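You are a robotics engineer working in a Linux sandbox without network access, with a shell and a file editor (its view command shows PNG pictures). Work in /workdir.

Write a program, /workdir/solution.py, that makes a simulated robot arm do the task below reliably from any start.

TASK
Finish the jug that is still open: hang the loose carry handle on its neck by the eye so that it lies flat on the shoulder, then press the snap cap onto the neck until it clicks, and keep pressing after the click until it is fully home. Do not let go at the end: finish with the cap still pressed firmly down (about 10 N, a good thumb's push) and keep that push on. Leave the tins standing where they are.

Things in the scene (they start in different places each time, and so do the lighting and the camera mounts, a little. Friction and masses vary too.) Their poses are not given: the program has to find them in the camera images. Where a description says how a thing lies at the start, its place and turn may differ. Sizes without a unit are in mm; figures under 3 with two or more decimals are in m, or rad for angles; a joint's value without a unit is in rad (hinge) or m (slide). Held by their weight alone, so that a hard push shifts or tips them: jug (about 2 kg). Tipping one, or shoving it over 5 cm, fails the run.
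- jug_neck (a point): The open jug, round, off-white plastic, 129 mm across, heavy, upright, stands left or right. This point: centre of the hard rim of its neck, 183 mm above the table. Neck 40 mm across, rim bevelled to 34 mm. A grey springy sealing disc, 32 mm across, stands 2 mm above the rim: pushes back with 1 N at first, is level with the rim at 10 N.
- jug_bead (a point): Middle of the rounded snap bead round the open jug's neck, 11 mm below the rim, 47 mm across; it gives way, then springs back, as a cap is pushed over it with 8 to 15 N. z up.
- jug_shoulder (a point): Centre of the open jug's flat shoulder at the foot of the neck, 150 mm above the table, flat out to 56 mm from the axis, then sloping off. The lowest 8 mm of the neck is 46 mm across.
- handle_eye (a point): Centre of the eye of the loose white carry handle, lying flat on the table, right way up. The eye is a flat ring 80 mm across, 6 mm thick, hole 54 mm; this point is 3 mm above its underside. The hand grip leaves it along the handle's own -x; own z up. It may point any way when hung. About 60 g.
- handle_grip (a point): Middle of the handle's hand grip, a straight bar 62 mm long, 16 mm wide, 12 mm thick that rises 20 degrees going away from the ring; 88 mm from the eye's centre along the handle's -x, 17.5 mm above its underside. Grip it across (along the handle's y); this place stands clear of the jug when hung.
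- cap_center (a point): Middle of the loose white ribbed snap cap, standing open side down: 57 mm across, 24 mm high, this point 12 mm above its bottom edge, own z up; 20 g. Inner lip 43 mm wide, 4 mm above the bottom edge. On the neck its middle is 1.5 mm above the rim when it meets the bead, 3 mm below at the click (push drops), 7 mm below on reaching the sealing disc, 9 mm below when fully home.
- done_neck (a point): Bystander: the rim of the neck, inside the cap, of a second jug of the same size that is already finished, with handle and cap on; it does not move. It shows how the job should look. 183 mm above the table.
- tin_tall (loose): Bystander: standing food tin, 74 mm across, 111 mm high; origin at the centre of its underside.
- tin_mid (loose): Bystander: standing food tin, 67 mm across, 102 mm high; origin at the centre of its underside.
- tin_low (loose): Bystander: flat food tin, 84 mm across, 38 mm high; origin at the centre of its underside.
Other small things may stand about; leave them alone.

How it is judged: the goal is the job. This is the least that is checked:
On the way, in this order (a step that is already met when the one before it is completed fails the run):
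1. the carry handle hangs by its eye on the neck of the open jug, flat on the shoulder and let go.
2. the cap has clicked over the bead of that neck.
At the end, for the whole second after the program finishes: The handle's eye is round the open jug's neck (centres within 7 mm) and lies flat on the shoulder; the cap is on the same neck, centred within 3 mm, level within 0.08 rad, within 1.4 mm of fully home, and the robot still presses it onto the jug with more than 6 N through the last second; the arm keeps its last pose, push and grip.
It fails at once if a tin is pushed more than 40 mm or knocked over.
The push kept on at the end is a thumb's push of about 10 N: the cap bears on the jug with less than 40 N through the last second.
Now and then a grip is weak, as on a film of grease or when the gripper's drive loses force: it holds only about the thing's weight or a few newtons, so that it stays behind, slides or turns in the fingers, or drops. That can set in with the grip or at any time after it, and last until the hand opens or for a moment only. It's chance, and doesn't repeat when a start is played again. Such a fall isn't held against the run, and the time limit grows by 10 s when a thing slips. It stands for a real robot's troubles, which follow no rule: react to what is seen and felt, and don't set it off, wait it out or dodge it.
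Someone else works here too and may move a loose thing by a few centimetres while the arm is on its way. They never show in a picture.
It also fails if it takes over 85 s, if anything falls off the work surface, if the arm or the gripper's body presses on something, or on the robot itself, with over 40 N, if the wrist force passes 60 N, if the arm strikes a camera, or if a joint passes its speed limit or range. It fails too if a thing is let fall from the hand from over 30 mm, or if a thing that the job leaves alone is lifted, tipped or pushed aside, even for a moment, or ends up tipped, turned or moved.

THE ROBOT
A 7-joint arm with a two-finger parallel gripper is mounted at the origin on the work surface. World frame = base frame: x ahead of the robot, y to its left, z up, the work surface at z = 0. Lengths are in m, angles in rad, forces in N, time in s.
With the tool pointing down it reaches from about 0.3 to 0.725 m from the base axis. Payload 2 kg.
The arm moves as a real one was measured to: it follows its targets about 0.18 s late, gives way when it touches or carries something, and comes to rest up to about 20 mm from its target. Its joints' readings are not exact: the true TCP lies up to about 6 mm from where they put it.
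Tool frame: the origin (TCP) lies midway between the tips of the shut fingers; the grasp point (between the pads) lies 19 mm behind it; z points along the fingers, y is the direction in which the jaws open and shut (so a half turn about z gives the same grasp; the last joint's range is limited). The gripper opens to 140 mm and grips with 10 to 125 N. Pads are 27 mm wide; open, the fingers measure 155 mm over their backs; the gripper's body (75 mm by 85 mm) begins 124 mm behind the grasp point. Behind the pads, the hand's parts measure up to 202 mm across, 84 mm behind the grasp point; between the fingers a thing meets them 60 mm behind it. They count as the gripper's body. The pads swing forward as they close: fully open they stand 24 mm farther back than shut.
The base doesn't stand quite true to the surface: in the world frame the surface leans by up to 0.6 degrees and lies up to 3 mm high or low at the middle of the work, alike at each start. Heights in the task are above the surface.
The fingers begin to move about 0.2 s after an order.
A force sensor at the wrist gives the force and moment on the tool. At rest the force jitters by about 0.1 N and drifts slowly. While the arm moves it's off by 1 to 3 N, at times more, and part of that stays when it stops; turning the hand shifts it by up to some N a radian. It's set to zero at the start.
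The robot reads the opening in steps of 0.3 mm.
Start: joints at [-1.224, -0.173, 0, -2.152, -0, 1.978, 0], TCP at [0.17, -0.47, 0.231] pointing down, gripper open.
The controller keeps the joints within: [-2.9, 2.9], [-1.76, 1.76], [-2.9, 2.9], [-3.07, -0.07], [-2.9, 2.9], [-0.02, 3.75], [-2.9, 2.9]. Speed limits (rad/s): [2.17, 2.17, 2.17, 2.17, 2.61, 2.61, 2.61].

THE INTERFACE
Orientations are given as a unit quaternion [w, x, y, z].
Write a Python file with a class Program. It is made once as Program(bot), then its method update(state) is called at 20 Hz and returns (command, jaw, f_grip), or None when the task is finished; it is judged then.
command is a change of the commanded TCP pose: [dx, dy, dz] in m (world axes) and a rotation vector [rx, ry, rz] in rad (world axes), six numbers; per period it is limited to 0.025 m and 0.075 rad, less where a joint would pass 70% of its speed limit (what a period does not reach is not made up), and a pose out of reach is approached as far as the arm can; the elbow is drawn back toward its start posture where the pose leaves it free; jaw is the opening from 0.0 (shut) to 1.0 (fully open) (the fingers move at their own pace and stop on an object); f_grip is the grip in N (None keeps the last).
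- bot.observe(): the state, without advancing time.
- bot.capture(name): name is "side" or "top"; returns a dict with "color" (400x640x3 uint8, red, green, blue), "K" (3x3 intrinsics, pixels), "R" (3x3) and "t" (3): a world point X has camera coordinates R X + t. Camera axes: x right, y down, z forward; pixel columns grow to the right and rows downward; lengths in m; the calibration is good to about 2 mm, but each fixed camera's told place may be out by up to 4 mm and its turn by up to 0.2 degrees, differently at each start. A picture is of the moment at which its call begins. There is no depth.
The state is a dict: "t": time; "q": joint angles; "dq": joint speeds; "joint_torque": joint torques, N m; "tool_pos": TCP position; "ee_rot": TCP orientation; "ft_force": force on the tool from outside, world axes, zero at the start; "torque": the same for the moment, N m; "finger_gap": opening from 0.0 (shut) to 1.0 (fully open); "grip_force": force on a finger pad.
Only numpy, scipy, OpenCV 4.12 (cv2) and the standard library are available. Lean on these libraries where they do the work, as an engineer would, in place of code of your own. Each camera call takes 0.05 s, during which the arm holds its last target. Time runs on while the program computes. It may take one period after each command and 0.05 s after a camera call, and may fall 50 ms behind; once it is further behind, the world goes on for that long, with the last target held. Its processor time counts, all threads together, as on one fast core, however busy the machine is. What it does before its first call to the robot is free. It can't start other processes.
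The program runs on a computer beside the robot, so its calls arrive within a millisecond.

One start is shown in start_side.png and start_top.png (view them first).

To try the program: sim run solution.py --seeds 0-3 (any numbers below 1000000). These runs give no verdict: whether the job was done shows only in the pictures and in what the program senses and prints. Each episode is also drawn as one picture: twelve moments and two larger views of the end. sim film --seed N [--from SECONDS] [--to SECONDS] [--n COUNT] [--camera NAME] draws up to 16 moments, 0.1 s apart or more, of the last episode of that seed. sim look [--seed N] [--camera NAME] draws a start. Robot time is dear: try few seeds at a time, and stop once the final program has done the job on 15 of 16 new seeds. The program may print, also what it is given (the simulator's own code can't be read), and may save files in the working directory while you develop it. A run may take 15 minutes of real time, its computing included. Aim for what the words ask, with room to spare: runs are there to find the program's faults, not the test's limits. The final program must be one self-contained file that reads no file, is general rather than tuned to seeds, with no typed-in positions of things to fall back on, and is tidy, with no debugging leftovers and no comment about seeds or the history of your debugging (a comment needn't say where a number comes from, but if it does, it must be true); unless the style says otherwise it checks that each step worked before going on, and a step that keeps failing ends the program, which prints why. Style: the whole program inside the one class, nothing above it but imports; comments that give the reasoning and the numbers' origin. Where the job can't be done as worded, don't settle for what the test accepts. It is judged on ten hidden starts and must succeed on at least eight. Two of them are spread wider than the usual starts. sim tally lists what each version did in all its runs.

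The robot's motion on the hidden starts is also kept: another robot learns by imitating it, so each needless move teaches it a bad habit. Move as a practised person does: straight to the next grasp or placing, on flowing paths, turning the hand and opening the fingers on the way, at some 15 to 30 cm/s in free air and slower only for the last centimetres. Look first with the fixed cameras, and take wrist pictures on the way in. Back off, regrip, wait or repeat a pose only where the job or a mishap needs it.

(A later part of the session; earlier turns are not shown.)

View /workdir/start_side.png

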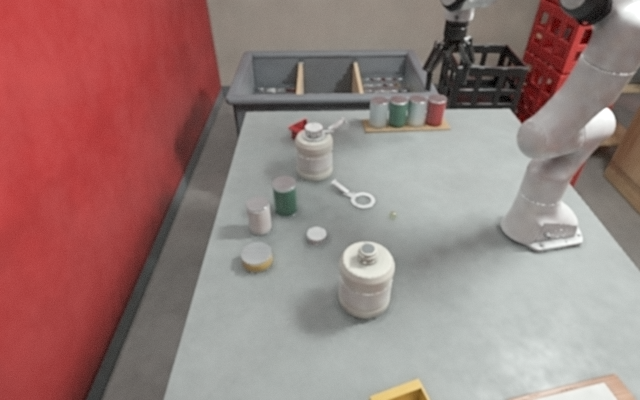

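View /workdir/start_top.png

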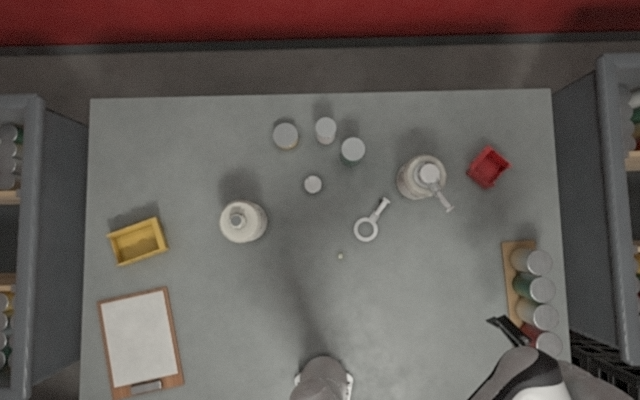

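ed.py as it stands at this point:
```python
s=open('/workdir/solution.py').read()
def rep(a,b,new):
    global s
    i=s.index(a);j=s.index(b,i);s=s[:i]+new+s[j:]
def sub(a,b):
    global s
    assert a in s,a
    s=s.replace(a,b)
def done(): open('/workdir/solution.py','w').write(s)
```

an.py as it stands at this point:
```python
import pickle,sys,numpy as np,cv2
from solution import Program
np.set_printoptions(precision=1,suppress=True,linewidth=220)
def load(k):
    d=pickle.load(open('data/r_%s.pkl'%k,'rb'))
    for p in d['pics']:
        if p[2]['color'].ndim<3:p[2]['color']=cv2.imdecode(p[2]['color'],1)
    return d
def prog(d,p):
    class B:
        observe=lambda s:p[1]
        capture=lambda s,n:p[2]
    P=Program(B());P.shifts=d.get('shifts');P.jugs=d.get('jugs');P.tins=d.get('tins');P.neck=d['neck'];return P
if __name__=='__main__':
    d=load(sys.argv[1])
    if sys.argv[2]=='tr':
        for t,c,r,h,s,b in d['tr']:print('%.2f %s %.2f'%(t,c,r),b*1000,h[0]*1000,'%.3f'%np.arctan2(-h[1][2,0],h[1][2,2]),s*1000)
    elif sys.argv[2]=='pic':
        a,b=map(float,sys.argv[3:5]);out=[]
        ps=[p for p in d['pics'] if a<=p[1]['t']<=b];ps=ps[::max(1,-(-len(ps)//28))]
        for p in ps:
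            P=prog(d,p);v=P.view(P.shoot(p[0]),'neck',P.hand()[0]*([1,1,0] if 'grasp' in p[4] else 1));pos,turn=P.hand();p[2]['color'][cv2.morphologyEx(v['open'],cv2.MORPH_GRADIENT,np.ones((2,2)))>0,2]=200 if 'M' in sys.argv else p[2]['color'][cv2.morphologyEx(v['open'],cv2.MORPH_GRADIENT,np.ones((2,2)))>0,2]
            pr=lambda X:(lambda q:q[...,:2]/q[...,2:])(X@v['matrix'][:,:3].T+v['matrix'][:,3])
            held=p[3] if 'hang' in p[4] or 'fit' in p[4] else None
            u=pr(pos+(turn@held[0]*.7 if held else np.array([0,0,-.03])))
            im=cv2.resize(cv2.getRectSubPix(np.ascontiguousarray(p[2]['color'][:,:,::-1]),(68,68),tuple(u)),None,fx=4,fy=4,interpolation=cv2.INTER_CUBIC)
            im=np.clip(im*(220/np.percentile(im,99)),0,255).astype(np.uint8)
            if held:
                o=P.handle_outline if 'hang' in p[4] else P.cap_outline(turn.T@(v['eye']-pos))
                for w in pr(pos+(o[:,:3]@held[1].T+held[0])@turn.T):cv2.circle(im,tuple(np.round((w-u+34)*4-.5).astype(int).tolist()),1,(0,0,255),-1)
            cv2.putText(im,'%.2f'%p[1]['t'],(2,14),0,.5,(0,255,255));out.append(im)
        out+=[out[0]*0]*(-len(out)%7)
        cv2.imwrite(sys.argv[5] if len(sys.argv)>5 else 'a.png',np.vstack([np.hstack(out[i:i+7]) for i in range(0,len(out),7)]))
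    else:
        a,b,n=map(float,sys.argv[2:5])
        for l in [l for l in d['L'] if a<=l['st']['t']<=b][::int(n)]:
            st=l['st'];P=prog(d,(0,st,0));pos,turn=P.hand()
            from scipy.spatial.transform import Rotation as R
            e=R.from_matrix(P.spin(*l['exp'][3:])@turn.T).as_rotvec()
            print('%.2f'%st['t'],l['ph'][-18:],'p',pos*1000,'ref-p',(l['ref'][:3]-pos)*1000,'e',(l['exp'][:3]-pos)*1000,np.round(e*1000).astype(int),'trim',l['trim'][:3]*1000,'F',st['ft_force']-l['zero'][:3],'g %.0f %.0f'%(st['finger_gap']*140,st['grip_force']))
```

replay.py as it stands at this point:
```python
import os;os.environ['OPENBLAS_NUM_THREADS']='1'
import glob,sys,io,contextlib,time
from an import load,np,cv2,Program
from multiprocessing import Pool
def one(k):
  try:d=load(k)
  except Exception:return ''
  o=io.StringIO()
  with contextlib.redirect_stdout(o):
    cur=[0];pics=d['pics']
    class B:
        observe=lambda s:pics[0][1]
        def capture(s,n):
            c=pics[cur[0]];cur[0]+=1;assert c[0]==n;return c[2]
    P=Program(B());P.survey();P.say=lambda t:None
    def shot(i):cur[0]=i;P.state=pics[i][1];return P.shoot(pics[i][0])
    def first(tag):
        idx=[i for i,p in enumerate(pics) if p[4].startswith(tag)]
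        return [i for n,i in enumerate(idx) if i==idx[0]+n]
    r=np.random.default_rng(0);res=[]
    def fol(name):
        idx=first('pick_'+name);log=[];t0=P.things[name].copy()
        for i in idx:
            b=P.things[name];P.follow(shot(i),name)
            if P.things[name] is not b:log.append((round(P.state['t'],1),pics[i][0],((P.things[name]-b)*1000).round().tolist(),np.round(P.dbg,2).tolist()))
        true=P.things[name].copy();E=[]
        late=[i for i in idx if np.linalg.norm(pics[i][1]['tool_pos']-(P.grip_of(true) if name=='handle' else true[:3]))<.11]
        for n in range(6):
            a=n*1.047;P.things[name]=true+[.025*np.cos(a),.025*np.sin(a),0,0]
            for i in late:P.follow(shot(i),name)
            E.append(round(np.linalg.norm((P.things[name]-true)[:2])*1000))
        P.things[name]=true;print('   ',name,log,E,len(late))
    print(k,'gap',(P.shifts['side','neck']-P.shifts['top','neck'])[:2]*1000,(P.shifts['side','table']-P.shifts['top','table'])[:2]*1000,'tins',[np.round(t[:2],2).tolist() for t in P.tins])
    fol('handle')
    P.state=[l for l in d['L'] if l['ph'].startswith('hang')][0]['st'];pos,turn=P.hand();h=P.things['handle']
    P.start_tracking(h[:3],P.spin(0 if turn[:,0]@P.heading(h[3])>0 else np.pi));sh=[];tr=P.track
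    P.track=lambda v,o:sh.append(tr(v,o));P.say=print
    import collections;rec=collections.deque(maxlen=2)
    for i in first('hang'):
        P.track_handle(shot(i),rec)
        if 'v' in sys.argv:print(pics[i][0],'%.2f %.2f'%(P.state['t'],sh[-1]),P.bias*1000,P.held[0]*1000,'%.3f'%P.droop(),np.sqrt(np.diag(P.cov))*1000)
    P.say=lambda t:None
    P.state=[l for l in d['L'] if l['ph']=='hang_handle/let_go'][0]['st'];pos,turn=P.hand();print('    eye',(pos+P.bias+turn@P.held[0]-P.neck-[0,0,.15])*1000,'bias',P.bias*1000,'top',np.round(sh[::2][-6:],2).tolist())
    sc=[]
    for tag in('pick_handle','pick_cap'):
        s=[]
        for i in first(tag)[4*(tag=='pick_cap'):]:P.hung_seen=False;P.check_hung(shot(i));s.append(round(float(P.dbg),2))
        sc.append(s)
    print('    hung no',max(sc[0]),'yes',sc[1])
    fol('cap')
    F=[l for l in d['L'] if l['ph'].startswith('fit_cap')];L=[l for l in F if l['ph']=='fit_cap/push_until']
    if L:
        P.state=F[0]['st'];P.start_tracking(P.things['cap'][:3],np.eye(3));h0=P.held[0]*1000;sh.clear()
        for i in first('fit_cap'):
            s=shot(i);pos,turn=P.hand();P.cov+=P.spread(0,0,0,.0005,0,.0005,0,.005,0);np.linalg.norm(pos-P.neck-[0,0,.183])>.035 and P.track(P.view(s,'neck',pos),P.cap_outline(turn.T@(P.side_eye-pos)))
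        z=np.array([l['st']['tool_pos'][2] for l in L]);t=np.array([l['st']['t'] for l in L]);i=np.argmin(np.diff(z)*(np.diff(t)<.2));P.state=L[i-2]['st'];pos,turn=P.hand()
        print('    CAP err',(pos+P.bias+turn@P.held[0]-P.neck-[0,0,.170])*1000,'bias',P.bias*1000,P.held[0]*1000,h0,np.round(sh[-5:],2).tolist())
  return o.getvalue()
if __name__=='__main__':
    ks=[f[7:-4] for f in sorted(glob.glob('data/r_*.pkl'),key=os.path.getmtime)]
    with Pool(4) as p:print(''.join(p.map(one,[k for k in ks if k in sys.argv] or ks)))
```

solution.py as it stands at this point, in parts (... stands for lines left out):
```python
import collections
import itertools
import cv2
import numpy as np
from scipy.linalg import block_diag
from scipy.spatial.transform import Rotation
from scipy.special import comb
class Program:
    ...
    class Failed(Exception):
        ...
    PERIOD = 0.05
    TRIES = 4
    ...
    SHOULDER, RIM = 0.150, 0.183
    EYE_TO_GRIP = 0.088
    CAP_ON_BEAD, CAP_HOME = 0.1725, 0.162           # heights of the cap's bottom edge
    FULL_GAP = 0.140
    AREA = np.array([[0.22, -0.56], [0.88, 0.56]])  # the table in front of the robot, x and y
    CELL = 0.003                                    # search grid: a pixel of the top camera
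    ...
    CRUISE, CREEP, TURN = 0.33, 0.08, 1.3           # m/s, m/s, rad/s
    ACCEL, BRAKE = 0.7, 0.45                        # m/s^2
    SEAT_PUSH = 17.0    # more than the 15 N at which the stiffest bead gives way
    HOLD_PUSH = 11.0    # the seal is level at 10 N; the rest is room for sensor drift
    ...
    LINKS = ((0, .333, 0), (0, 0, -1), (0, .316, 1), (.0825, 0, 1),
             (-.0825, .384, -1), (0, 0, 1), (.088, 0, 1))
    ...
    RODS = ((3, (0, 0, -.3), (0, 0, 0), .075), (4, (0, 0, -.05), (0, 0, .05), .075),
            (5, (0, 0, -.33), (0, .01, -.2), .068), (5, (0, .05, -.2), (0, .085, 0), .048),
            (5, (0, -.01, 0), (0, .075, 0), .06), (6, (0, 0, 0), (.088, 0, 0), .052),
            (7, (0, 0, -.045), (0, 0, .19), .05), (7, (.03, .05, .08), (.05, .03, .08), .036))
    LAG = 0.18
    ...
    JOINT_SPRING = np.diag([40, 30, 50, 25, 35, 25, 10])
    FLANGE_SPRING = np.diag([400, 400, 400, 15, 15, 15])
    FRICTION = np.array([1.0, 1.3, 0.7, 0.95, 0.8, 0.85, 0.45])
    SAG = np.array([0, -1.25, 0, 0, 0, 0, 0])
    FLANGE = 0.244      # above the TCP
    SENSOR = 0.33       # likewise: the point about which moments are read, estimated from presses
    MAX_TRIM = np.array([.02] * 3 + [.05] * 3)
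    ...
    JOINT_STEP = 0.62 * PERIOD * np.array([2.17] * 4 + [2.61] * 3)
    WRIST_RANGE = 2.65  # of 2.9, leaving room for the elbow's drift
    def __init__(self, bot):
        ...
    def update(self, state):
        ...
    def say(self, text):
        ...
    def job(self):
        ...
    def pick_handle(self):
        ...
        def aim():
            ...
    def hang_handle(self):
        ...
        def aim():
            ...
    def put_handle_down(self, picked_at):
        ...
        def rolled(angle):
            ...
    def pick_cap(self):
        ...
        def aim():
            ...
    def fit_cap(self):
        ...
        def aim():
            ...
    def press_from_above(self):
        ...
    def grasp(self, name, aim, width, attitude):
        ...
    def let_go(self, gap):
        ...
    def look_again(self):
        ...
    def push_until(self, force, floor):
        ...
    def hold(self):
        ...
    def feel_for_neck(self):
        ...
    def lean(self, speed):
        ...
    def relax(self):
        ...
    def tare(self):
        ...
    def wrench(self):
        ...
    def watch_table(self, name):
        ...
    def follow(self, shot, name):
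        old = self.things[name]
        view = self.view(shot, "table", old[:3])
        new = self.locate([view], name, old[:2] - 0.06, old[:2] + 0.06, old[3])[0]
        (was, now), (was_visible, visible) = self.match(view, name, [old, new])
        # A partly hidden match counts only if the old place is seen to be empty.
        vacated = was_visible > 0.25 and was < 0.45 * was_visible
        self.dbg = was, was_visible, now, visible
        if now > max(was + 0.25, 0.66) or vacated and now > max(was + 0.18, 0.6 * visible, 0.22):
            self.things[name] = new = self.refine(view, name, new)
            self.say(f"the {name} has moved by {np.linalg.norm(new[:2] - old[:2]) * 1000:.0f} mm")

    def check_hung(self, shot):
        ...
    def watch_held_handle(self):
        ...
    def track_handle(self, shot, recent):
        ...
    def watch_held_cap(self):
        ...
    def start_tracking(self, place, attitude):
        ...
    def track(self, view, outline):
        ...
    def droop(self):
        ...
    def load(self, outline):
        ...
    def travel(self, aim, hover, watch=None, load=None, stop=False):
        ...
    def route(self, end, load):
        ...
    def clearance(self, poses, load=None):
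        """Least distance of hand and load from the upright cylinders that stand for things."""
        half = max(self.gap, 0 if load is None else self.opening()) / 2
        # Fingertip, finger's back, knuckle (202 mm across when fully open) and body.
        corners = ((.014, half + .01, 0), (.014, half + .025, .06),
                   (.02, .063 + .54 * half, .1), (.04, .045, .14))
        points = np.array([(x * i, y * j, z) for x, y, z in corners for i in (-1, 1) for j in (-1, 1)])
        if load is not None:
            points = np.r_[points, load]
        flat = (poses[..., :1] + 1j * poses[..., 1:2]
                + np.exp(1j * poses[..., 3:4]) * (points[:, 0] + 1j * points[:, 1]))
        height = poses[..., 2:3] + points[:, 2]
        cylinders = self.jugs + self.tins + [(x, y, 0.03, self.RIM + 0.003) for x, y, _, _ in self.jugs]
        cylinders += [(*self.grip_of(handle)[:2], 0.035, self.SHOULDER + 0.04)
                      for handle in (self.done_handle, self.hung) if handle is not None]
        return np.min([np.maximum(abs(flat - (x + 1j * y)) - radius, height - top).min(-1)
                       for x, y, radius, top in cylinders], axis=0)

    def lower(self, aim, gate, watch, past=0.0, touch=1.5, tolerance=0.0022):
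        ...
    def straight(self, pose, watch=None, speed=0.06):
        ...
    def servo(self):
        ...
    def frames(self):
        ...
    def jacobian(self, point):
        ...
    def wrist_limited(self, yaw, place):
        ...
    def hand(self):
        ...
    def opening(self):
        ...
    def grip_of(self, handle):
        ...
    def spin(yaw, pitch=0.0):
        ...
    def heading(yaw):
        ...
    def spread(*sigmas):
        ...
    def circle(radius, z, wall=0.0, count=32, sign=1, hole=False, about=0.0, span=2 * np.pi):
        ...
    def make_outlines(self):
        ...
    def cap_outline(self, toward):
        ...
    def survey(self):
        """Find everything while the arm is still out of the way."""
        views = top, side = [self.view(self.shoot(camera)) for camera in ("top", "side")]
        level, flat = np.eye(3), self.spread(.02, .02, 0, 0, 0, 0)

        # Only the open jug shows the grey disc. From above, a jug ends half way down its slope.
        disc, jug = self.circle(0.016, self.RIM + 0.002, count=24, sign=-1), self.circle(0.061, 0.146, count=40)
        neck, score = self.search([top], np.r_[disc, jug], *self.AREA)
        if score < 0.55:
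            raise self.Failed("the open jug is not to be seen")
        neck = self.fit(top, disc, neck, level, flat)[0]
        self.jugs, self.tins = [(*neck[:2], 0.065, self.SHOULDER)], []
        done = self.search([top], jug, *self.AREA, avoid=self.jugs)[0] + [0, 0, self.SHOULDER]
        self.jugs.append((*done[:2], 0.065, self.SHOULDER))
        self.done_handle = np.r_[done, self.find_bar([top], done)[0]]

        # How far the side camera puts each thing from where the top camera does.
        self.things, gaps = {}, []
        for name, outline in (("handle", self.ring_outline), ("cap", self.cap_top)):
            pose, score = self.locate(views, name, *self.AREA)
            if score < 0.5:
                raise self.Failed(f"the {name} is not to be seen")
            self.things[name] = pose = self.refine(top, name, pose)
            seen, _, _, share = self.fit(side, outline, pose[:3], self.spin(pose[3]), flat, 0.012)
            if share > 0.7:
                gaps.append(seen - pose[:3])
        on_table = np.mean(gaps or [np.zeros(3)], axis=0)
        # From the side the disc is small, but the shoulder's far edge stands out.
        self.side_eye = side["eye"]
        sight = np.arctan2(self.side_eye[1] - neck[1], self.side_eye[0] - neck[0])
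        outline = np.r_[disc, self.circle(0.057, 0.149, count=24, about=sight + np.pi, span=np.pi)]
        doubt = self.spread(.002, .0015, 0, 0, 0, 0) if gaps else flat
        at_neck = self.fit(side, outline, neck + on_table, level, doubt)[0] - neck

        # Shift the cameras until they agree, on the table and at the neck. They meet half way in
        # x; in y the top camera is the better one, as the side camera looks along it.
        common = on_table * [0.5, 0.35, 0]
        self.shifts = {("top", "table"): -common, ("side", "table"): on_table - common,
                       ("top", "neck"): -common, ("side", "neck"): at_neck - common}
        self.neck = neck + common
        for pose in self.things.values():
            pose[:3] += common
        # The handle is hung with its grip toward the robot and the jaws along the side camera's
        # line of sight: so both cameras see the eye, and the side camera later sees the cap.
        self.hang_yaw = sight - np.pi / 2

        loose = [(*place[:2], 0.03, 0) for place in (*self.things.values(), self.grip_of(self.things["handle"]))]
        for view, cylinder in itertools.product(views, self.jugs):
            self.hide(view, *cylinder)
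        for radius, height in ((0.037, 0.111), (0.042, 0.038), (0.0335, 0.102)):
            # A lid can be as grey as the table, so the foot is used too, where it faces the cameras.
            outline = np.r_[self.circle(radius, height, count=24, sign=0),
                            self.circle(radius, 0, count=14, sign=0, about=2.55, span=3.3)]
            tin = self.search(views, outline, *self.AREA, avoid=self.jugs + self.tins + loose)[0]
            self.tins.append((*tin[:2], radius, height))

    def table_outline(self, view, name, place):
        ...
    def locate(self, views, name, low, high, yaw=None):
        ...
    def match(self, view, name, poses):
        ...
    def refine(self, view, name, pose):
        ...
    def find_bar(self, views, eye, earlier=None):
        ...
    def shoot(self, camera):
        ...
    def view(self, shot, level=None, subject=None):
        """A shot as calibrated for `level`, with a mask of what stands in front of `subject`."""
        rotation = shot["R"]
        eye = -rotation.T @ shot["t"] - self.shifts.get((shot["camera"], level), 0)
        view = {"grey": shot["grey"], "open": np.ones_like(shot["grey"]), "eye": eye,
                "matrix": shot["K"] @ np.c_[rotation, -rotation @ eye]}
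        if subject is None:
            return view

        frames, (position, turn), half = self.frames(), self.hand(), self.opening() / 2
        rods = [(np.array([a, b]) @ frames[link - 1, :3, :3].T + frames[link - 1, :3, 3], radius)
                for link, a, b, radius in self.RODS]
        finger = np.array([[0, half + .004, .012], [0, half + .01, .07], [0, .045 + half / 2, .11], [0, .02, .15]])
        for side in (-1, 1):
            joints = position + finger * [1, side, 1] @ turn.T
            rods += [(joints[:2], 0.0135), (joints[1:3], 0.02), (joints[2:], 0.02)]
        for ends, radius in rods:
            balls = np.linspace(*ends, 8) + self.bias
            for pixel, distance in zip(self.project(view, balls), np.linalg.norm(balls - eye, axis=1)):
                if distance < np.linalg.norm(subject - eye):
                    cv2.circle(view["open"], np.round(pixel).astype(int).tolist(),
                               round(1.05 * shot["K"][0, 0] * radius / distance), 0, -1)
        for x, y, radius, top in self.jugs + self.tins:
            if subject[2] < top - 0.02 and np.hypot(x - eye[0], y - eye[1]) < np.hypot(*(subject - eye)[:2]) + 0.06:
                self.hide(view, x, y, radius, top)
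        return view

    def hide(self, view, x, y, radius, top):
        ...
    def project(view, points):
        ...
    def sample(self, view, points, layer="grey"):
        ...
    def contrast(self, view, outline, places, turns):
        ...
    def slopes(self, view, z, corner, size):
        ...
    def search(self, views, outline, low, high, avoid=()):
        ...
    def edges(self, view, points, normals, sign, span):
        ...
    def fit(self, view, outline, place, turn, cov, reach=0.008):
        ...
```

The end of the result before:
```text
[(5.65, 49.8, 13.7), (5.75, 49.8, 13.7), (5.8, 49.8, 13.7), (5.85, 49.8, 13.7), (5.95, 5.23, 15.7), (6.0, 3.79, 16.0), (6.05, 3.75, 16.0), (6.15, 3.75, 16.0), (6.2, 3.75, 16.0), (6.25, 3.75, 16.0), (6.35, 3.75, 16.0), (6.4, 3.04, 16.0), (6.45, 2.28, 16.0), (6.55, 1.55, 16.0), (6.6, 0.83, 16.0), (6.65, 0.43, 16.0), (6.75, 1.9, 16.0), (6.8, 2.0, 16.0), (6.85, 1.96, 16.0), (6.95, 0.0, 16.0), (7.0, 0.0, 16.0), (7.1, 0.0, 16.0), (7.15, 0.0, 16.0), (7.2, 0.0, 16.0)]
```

```bash
cd /workdir && sed -i "s/jaw=.0158/jaw=.01595/; s/S\['t'\]+99/S['t']+.38/" i_swing.py && for k in swing hdrop cdrop; do python3 mkdev.py i_$k.py dev_$k.py; done
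sed -i "s/z>.06/z>.15/" dev_hdrop.py; sed -i "s/z>.04/z>.15/" dev_cdrop.py
(sim run dev_swing.py --seeds 22 > o1.txt 2>&1 &  sim run dev_hdrop.py --seeds 23 > o2.txt 2>&1 & sim run dev_cdrop.py --seeds 24 > o3.txt 2>&1; wait); cat o1.txt o2.txt o3.txt
```

```text
seed 22: ran (45.3 s, 0.1 s of it while the program computed)
  peaks (forces smoothed over 0.04 s; joint_speed as a share of its limit): {'wrist_N': 18.26, 'joint_speed': 0.58}
  printed:
       INJECT 5.15 hang_handle/travel
       WEAK 5.45 2.4 N gap 16.0 z 0.168 hang_handle/travel
       inject ends 5.55
       weak ends 5.85 50.9 N gap 13.7 z 0.200 hang_handle/travel
      7.2 s  the eye is 40 mm from where it was in the hand, and droops by 0.45 rad
     10.4 s  handle on the shoulder -0.1 [0. 0. 0.]
     14.2 s  the cap has moved by 53 mm
     15.3 s  missed the cap: the jaws closed to 18 mm
     16.7 s  cap [ 8.23219501e-01  6.64631275e-02  2.67407492e-09 -5.88916015e-22] 0.4496205449104309 1.5909090042114258 1.0
     16.7 s  cap [ 5.85359265e-01  1.24861503e-01 -1.52003840e-08  6.00100771e-20] 0.6109690070152283 0.7045454382896423 1.0
     18.1 s  cap [ 5.85950297e-01  1.27079534e-01 -3.12578339e-11 -4.04655524e-22] 1.5297553539276123 1.6590909957885742 1.0
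     20.2 s  the cap has moved by 55 mm
     20.9 s  the cap has moved by 55 mm
     21.8 s  the cap has moved by 56 mm
     23.1 s  missed the cap: the jaws closed to 18 mm
     24.6 s  cap [ 8.23867931e-01  6.65440081e-02  3.36423125e-09 -7.41645155e-21] 0.4946494698524475 1.5909090042114258 1.0
     24.6 s  cap [ 5.85639972e-01  1.22823157e-01 -8.30351418e-09  4.15779661e-20] 0.6660838723182678 0.7272727489471436 1.0
     26.1 s  cap [ 5.86079288e-01  1.27134825e-01 -2.61834711e-10  3.55828450e-22] 1.5318092107772827 1.6590909957885742 1.0
     28.1 s  the cap has moved by 55 mm
     28.9 s  the cap has moved by 54 mm
     29.6 s  the cap has moved by 58 mm
     31.1 s  missed the cap: the jaws closed to 18 mm
     32.5 s  cap [ 8.22114815e-01  6.62626721e-02  1.76259893e-09 -5.97566954e-21] 0.4687212109565735 1.5909090042114258 1.0
     32.5 s  cap [ 5.85405482e-01  1.25102150e-01 -1.55222821e-08  1.02170668e-19] 0.6058211922645569 0.7045454382896423 1.0
     34.0 s  cap [ 5.86134718e-01  1.26944029e-01 -1.39069822e-10 -1.02982811e-21] 1.5347154140472412 1.6590909957885742 1.0
       WEAK 37.55 5.4 N gap 56.6 z 0.010 fit_cap/travel
       weak ends 41.30 64.9 N gap 53.9 z 0.173 fit_cap/push_until
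     43.0 s  firm True click 8.7 -13.8
     43.9 s  cap home and held with 11.4 N
    log 640_-223_swing
seed 22 drawn, picture: /workdir/pics/film_42_22.png
1 run
seed 23: ran (26.8 s)
  peaks (forces smoothed over 0.04 s; joint_speed as a share of its limit): {'wrist_N': 20.38, 'joint_speed': 0.45}; upsets: ['handle was moved 27 mm at 1.3 s']
  printed:
      1.4 s  the handle has moved by 27 mm
       INJECT 5.45 hang_handle/travel
       WEAK 5.75 0.0 N gap 23.6 z 0.188 hang_handle/travel
       inject ends 6.15
      6.5 s  the handle has not reached the shoulder: dropped
       weak ends 6.55 0.0 N gap 0.0 z 0.255 look_again/straight
      7.0 s  handle [ 5.59440338e-01  7.60898397e-02 -3.38277187e-09 -4.99265209e-01] 1.904905080795288 1.912500023841858 1.9920897483825684
     14.6 s  handle on the shoulder 1.6 [0. 0. 0.]
     24.6 s  firm True click 8.6 -10.9
     25.4 s  cap home and held with 11.5 N
    log 625_281_hdrop
seed 23 drawn, picture: /workdir/pics/film_44_23.png
1 run
seed 24: ran (28.15 s)
  peaks (forces smoothed over 0.04 s; joint_speed as a share of its limit): {'wrist_N': 18.11, 'joint_speed': 0.53}; upsets: ['handle was moved 35 mm at 1.9 s']
  printed:
      2.0 s  the handle has moved by 35 mm
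     10.3 s  handle on the shoulder -0.1 [0. 0. 0.]
       INJECT 15.9 fit_cap/travel
       WEAK 16.20 0.0 N gap 63.6 z 0.215 fit_cap/travel
       inject ends 16.6
     17.0 s  the cap has slipped out of the fingers
       weak ends 17.00 0.0 N gap 22.6 z 0.255 look_again/straight
     17.5 s  cap [ 5.69516075e-01 -1.87231183e-01  5.69065192e-10  4.20689514e-21] 1.7567667961120605 1.8636363744735718 1.0
     26.0 s  firm True click 8.8 -7.6
     26.8 s  cap home and held with 11.3 N
    log 477_-213_cdrop
seed 24 drawn, picture: /workdir/pics/film_43_24.png
1 run
```

```bash
cd /workdir && cat > fol.py <<'E'
from an import *
d=load(sys.argv[1]);name=sys.argv[2];a,b=map(float,sys.argv[3:5]);out=[]
for p in [p for p in d['pics'] if a<=p[1]['t']<=b]:
    P=prog(d,p);P.things={k:v.copy() for k,v in d['things'].items()};P.bias=d['bias'];P.say=lambda t:None;P.done_handle=d['done_handle'];P.hung=d['hung']
    old=P.things[name];s=P.shoot(p[0]);v=P.view(s,'table',old[:3]);P.follow(s,name);new=P.things[name]
    print(p[0],'%.2f'%p[1]['t'],np.round(P.dbg,2).tolist(),(new-old)*1000)
    c=p[2]['color'].copy();c[cv2.morphologyEx(v['open'],cv2.MORPH_GRADIENT,np.ones((2,2)))>0,2]=255
    u=P.project(v,old[:3]);im=cv2.resize(cv2.getRectSubPix(np.ascontiguousarray(c[:,:,::-1]),(90,90),tuple(u)),None,fx=3,fy=3,interpolation=cv2.INTER_CUBIC)
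    for w in P.project(v,P.table_outline(v,name,new[:3])[:,:3]@P.spin(new[3]).T+new[:3]):cv2.circle(im,tuple(np.round((w-u+45)*3-.5).astype(int).tolist()),1,(0,0,255),-1)
    cv2.putText(im,'%.2f'%p[1]['t'],(2,14),0,.5,(0,255,255));out.append(im)
out+=[out[0]*0]*(-len(out)%6)
cv2.imwrite('a.png',np.vstack([np.hstack(out[i:i+6]) for i in range(0,len(out),6)]))
E
python3 fol.py 640_-223_swing cap 12 15.3; python3 an.py 640_-223_swing pic 5 10.4 b.png
```

View /workdir/a.png

View /workdir/b.png

```text
top 12.05 [1.0, 1.0, 1.0, 1.0] [0. 0. 0. 0.]
side 12.25 [0.550000011920929, 0.6600000262260437, 0.6700000166893005, 0.7699999809265137] [0. 0. 0. 0.]
top 12.45 [1.0, 1.0, 1.0, 1.0] [0. 0. 0. 0.]
side 12.65 [0.5299999713897705, 0.6600000262260437, 0.6700000166893005, 0.7699999809265137] [0. 0. 0. 0.]
top 12.85 [0.0, 0.0, 0.03999999910593033, 0.10999999940395355] [0. 0. 0. 0.]
side 13.05 [0.5299999713897705, 0.6600000262260437, 0.6800000071525574, 0.7699999809265137] [0. 0. 0. 0.]
top 13.25 [0.0, 0.0, 0.12999999523162842, 0.3199999928474426] [0. 0. 0. 0.]
side 13.45 [0.41999998688697815, 0.550000011920929, 0.5799999833106995, 0.6600000262260437] [0. 0. 0. 0.]
top 13.65 [0.0, 0.0, 0.23999999463558197, 0.4300000071525574] [0. 0. 0. 0.]
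side 13.85 [0.15000000596046448, 0.44999998807907104, 0.5299999713897705, 1.0] [0. 0. 0. 0.]
top 14.05 [0.0, 0.0, 0.27000001072883606, 0.36000001430511475] [0. 0. 0. 0.]
side 14.25 [0.1599999964237213, 0.3400000035762787, 0.6200000047683716, 0.9800000190734863] [0. 0. 0. 0.]
```

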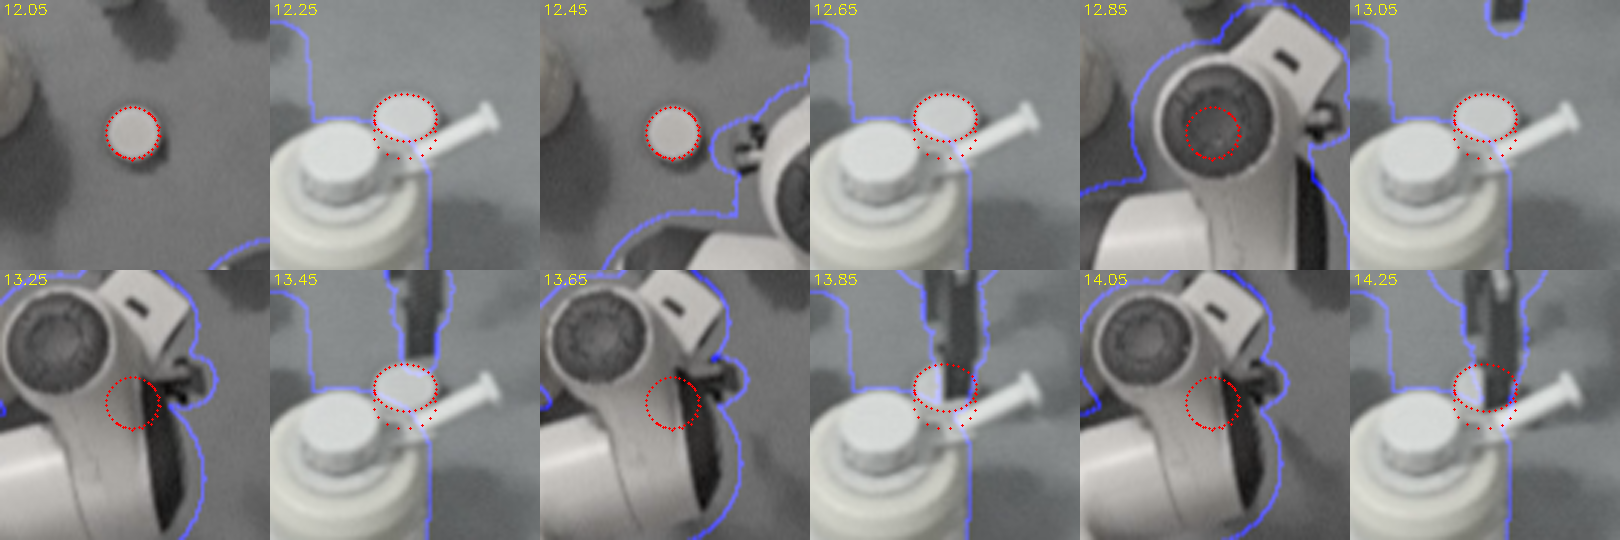

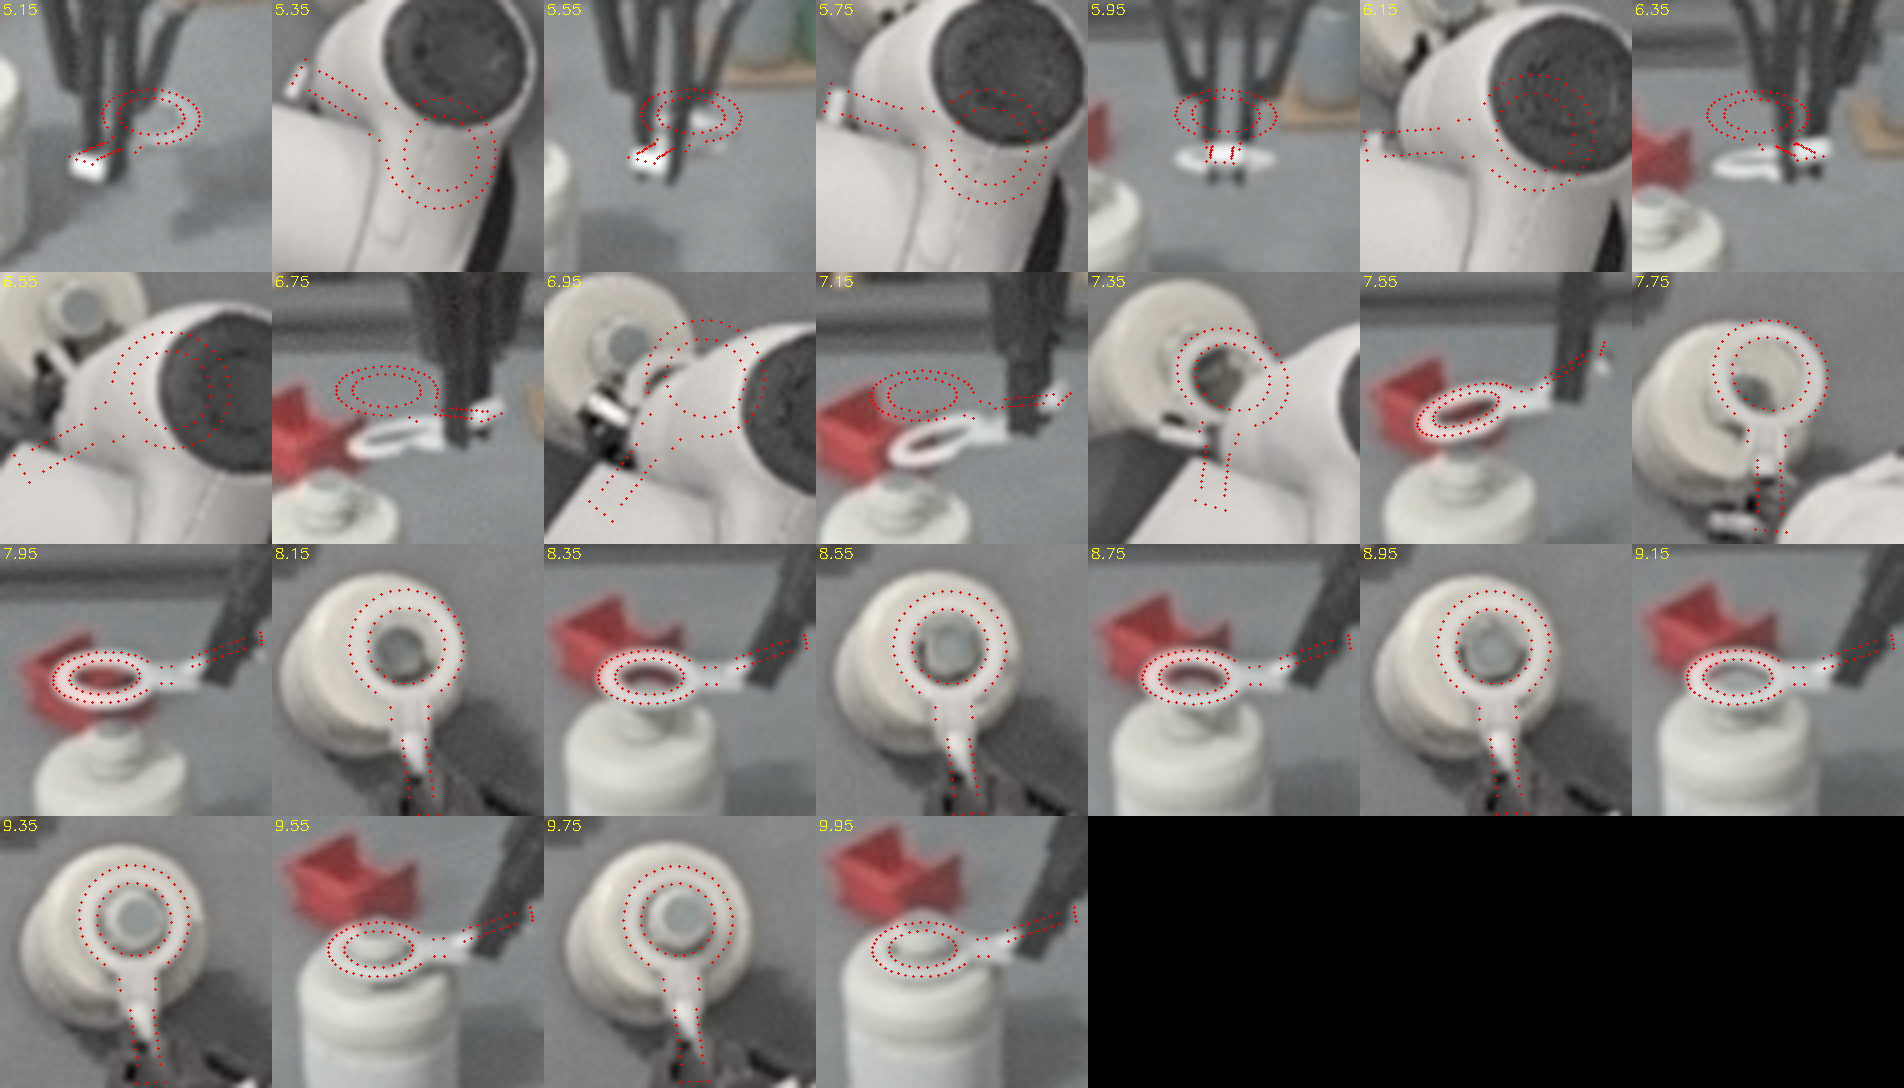

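```bash
cd /workdir && python3 - <<'E'
from ed import *
rep('''        # A partly hidden match counts only if''','''            self.things[name] = new = self.refine''','''        # What is in view must match well; a mostly hidden match counts only if the old place
        # is seen to be empty.
        vacated = was_visible > 0.25 and was < 0.25 * was_visible
        self.dbg = was, was_visible, now, visible
        if now > max(0.78 * visible, was + 0.2) and now > (0.22 if vacated else 0.7):
''')
sub('''        for ends, radius in rods:
            balls = np.linspace(*ends, 8) + self.bias
''','''        rods = [(ends + self.bias, radius) for ends, radius in rods]
        # The finished jug's cap and grip are as white as the loose ones.
        eye_to_knob = np.array([[0, 0, 0.01], [-0.115, 0, 0.03]]) @ self.spin(self.done_handle[3]).T
        rods += [(self.done_handle[:3] + eye_to_knob, 0.018),
                 (self.done_handle[:3] + [[0, 0, 0.01], [0, 0, 0.03]], 0.032)]
        for ends, radius in rods:
            balls = np.linspace(*ends, 8)
''')
done()
s=open('an.py').read().replace("P.neck=d['neck'];","P.neck=d['neck'];P.done_handle=d['done_handle'];");open('an.py','w').write(s)
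s=open('replay.py').read().replace(".0005,0,.0005",".001,0,.001").replace("np.round(P.dbg,2).tolist()","['%.2f'%x for x in P.dbg]");open('replay.py','w').write(s)
E
python3 fol.py 640_-223_swing cap 12 15.3;python3 replay.py > o.txt;  grep -E "gap|handle \[|cap \[|droops" o.txt | cut -c1-160 | sed 's/ gap.*//'
```

View /workdir/a.png

```text
top 12.05 [1.0, 1.0, 1.0, 1.0] [0. 0. 0. 0.]
side 12.25 [0.3799999952316284, 0.38999998569488525, 0.46000000834465027, 0.5] [0. 0. 0. 0.]
top 12.45 [1.0, 1.0, 1.0, 1.0] [0. 0. 0. 0.]
side 12.65 [0.3799999952316284, 0.38999998569488525, 0.46000000834465027, 0.5] [0. 0. 0. 0.]
top 12.85 [0.0, 0.0, 0.03999999910593033, 0.10999999940395355] [0. 0. 0. 0.]
side 13.05 [0.3799999952316284, 0.38999998569488525, 0.4699999988079071, 0.5] [0. 0. 0. 0.]
top 13.25 [0.0, 0.0, 0.12999999523162842, 0.3199999928474426] [0. 0. 0. 0.]
side 13.45 [0.27000001072883606, 0.27000001072883606, 0.30000001192092896, 0.36000001430511475] [0. 0. 0. 0.]
top 13.65 [0.0, 0.0, 0.23999999463558197, 0.4300000071525574] [0. 0. 0. 0.]
side 13.85 [0.10000000149011612, 0.23000000417232513, 0.28999999165534973, 0.5199999809265137] [0. 0. 0. 0.]
top 14.05 [0.0, 0.0, 0.27000001072883606, 0.36000001430511475] [0. 0. 0. 0.]
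side 14.25 [0.11999999731779099, 0.1599999964237213, 0.25, 0.44999998807907104] [0. 0. 0. 0.]
575_-372
    handle [] [1, 0, 0, 0, 1, 1] 7
    cap [] [2, 3, 2, 1, 1, 2] 6
461_361
    handle [] [1, 1, 2, 1, 1, 1] 6
    cap [] [4, 4, 3, 4, 3, 3] 6
544_362
    handle [(2.4, 'top', [17.0, -9.0, -0.0, 2.0], ['-0.34', '0.98', '1.00', '1.00'])] [3, 3, 3, 3, 4, 4] 7
    cap [] [1, 1, 1, 1, 1, 1] 6
537_-219
    handle [(2.5, 'side', [-13.0, 22.0, 0.0, 11.0], ['-0.05', '0.77', '0.61', '0.61'])] [1, 1, 2, 0, 1, 1] 5
    cap [] [2, 1, 3, 3, 3, 1] 5
483_364
    handle [] [1, 1, 0, 1, 1, 1] 6
    cap [] [4, 2, 1, 4, 4, 4] 5
527_402
    handle [] [1, 1, 0, 3, 1, 0] 6
    cap [] [2, 2, 5, 4, 3, 3] 5
434_-332
    handle [] [1, 1, 1, 1, 2, 1] 5
    cap [] [2, 2, 2, 2, 3, 1] 6
412_416
    handle [(2.9, 'side', [8.0, 11.0, 0.0, 38.0], ['-0.24', '1.00', '0.92', '1.00'])] [0, 0, 0, 0, 0, 0] 5
    cap [] [3, 3, 3, 4, 3, 3] 5
556_194
    handle [] [1, 0, 0, 1, 1, 1] 6
    cap [] [1, 2, 2, 2, 1, 1] 5
487_-291
    handle [] [1, 1, 1, 1, 1, 1] 5
    cap [] [2, 1, 2, 1, 1, 1] 5
674_-206
    handle [(2.0, 'top', [-19.0, -11.0, -0.0, -8.0], ['-0.17', '0.96', '0.74', '0.77'])] [1, 1, 1, 1, 1, 1] 5
    cap [] [1, 1, 2, 1, 2, 2] 4
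527_-353
    handle [(2.0, 'side', [-18.0, -27.0, 0.0, 29.0], ['-0.15', '1.00', '0.96', '1.00'])] [2, 1, 2, 1, 1, 2] 6
    cap [] [25, 25, 25, 25, 25, 25] 5
636_-231
    handle [] [0, 0, 0, 0, 0, 0] 6
    cap [] [4, 4, 4, 4, 4, 4] 5
623_-245
    handle [] [2, 2, 2, 3, 3, 3] 4
    cap [] [2, 2, 1, 1, 2, 2] 5
591_219
    handle [] [0, 1, 1, 0, 0, 0] 5
    cap [] [1, 2, 25, 25, 2, 2] 4
593_328
    handle [] [2, 1, 2, 2, 1, 1] 5
    cap [] [2, 2, 2, 1, 2, 2] 5
524_296
    handle [] [1, 1, 0, 1, 2, 0] 5
    cap [] [2, 0, 0, 1, 0, 0] 5
449_-265
    handle [(3.7, 'side', [17.0, -8.0, -0.0, 16.0], ['-0.09', '0.28', '0.36', '0.39'])] [25, 25, 25, 25, 25, 25] 4
    cap [] [1, 2, 1, 1, 2, 2] 4
481_-360
    handle [(2.5, 'side', [31.0, 17.0, 0.0, 3.0], ['-0.02', '1.00', '0.99', '1.00'])] [1, 0, 1, 1, 1, 0] 5
the eye is 12 mm from where it was in the hand, and droops by 0.15 rad
    cap [] [0, 0, 0, 0, 0, 0] 5
551_375_slide
    handle [] [0, 0, 0, 0, 0, 0] 6
    cap [] [2, 3, 1, 2, 3, 1] 5
563_-265_swing
    handle [(2.5, 'side', [-21.0, 13.0, -0.0, 6.0], ['0.00', '1.00', '0.97', '1.00'])] [1, 2, 1, 1, 1, 1] 6
the eye is 40 mm from where it was in the hand, and droops by 0.45 rad
    cap [] [1, 2, 5, 5, 4, 1] 4
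625_281_hdrop
    handle [(1.4, 'top', [21.0, 17.0, 0.0, -1.0], ['0.02', '1.00', '1.00', '1.00'])] [0, 1, 0, 0, 0, 0] 5
    cap [] [4, 2, 2, 3, 1, 1] 5
477_-213_cdrop
    handle [(2.0, 'side', [-32.0, -15.0, 0.0, -2.0], ['-0.06', '1.00', '0.96', '1.00'])] [0, 1, 1, 1, 0, 0] 4
    cap [] [3, 3, 3, 3, 2, 4] 4
640_-223_swing
    handle [] [3, 3, 2, 3, 3, 2] 5
the eye is 40 mm from where it was in the hand, and droops by 0.45 rad
    cap [] [5, 25, 25, 5, 25, 5] 5
```

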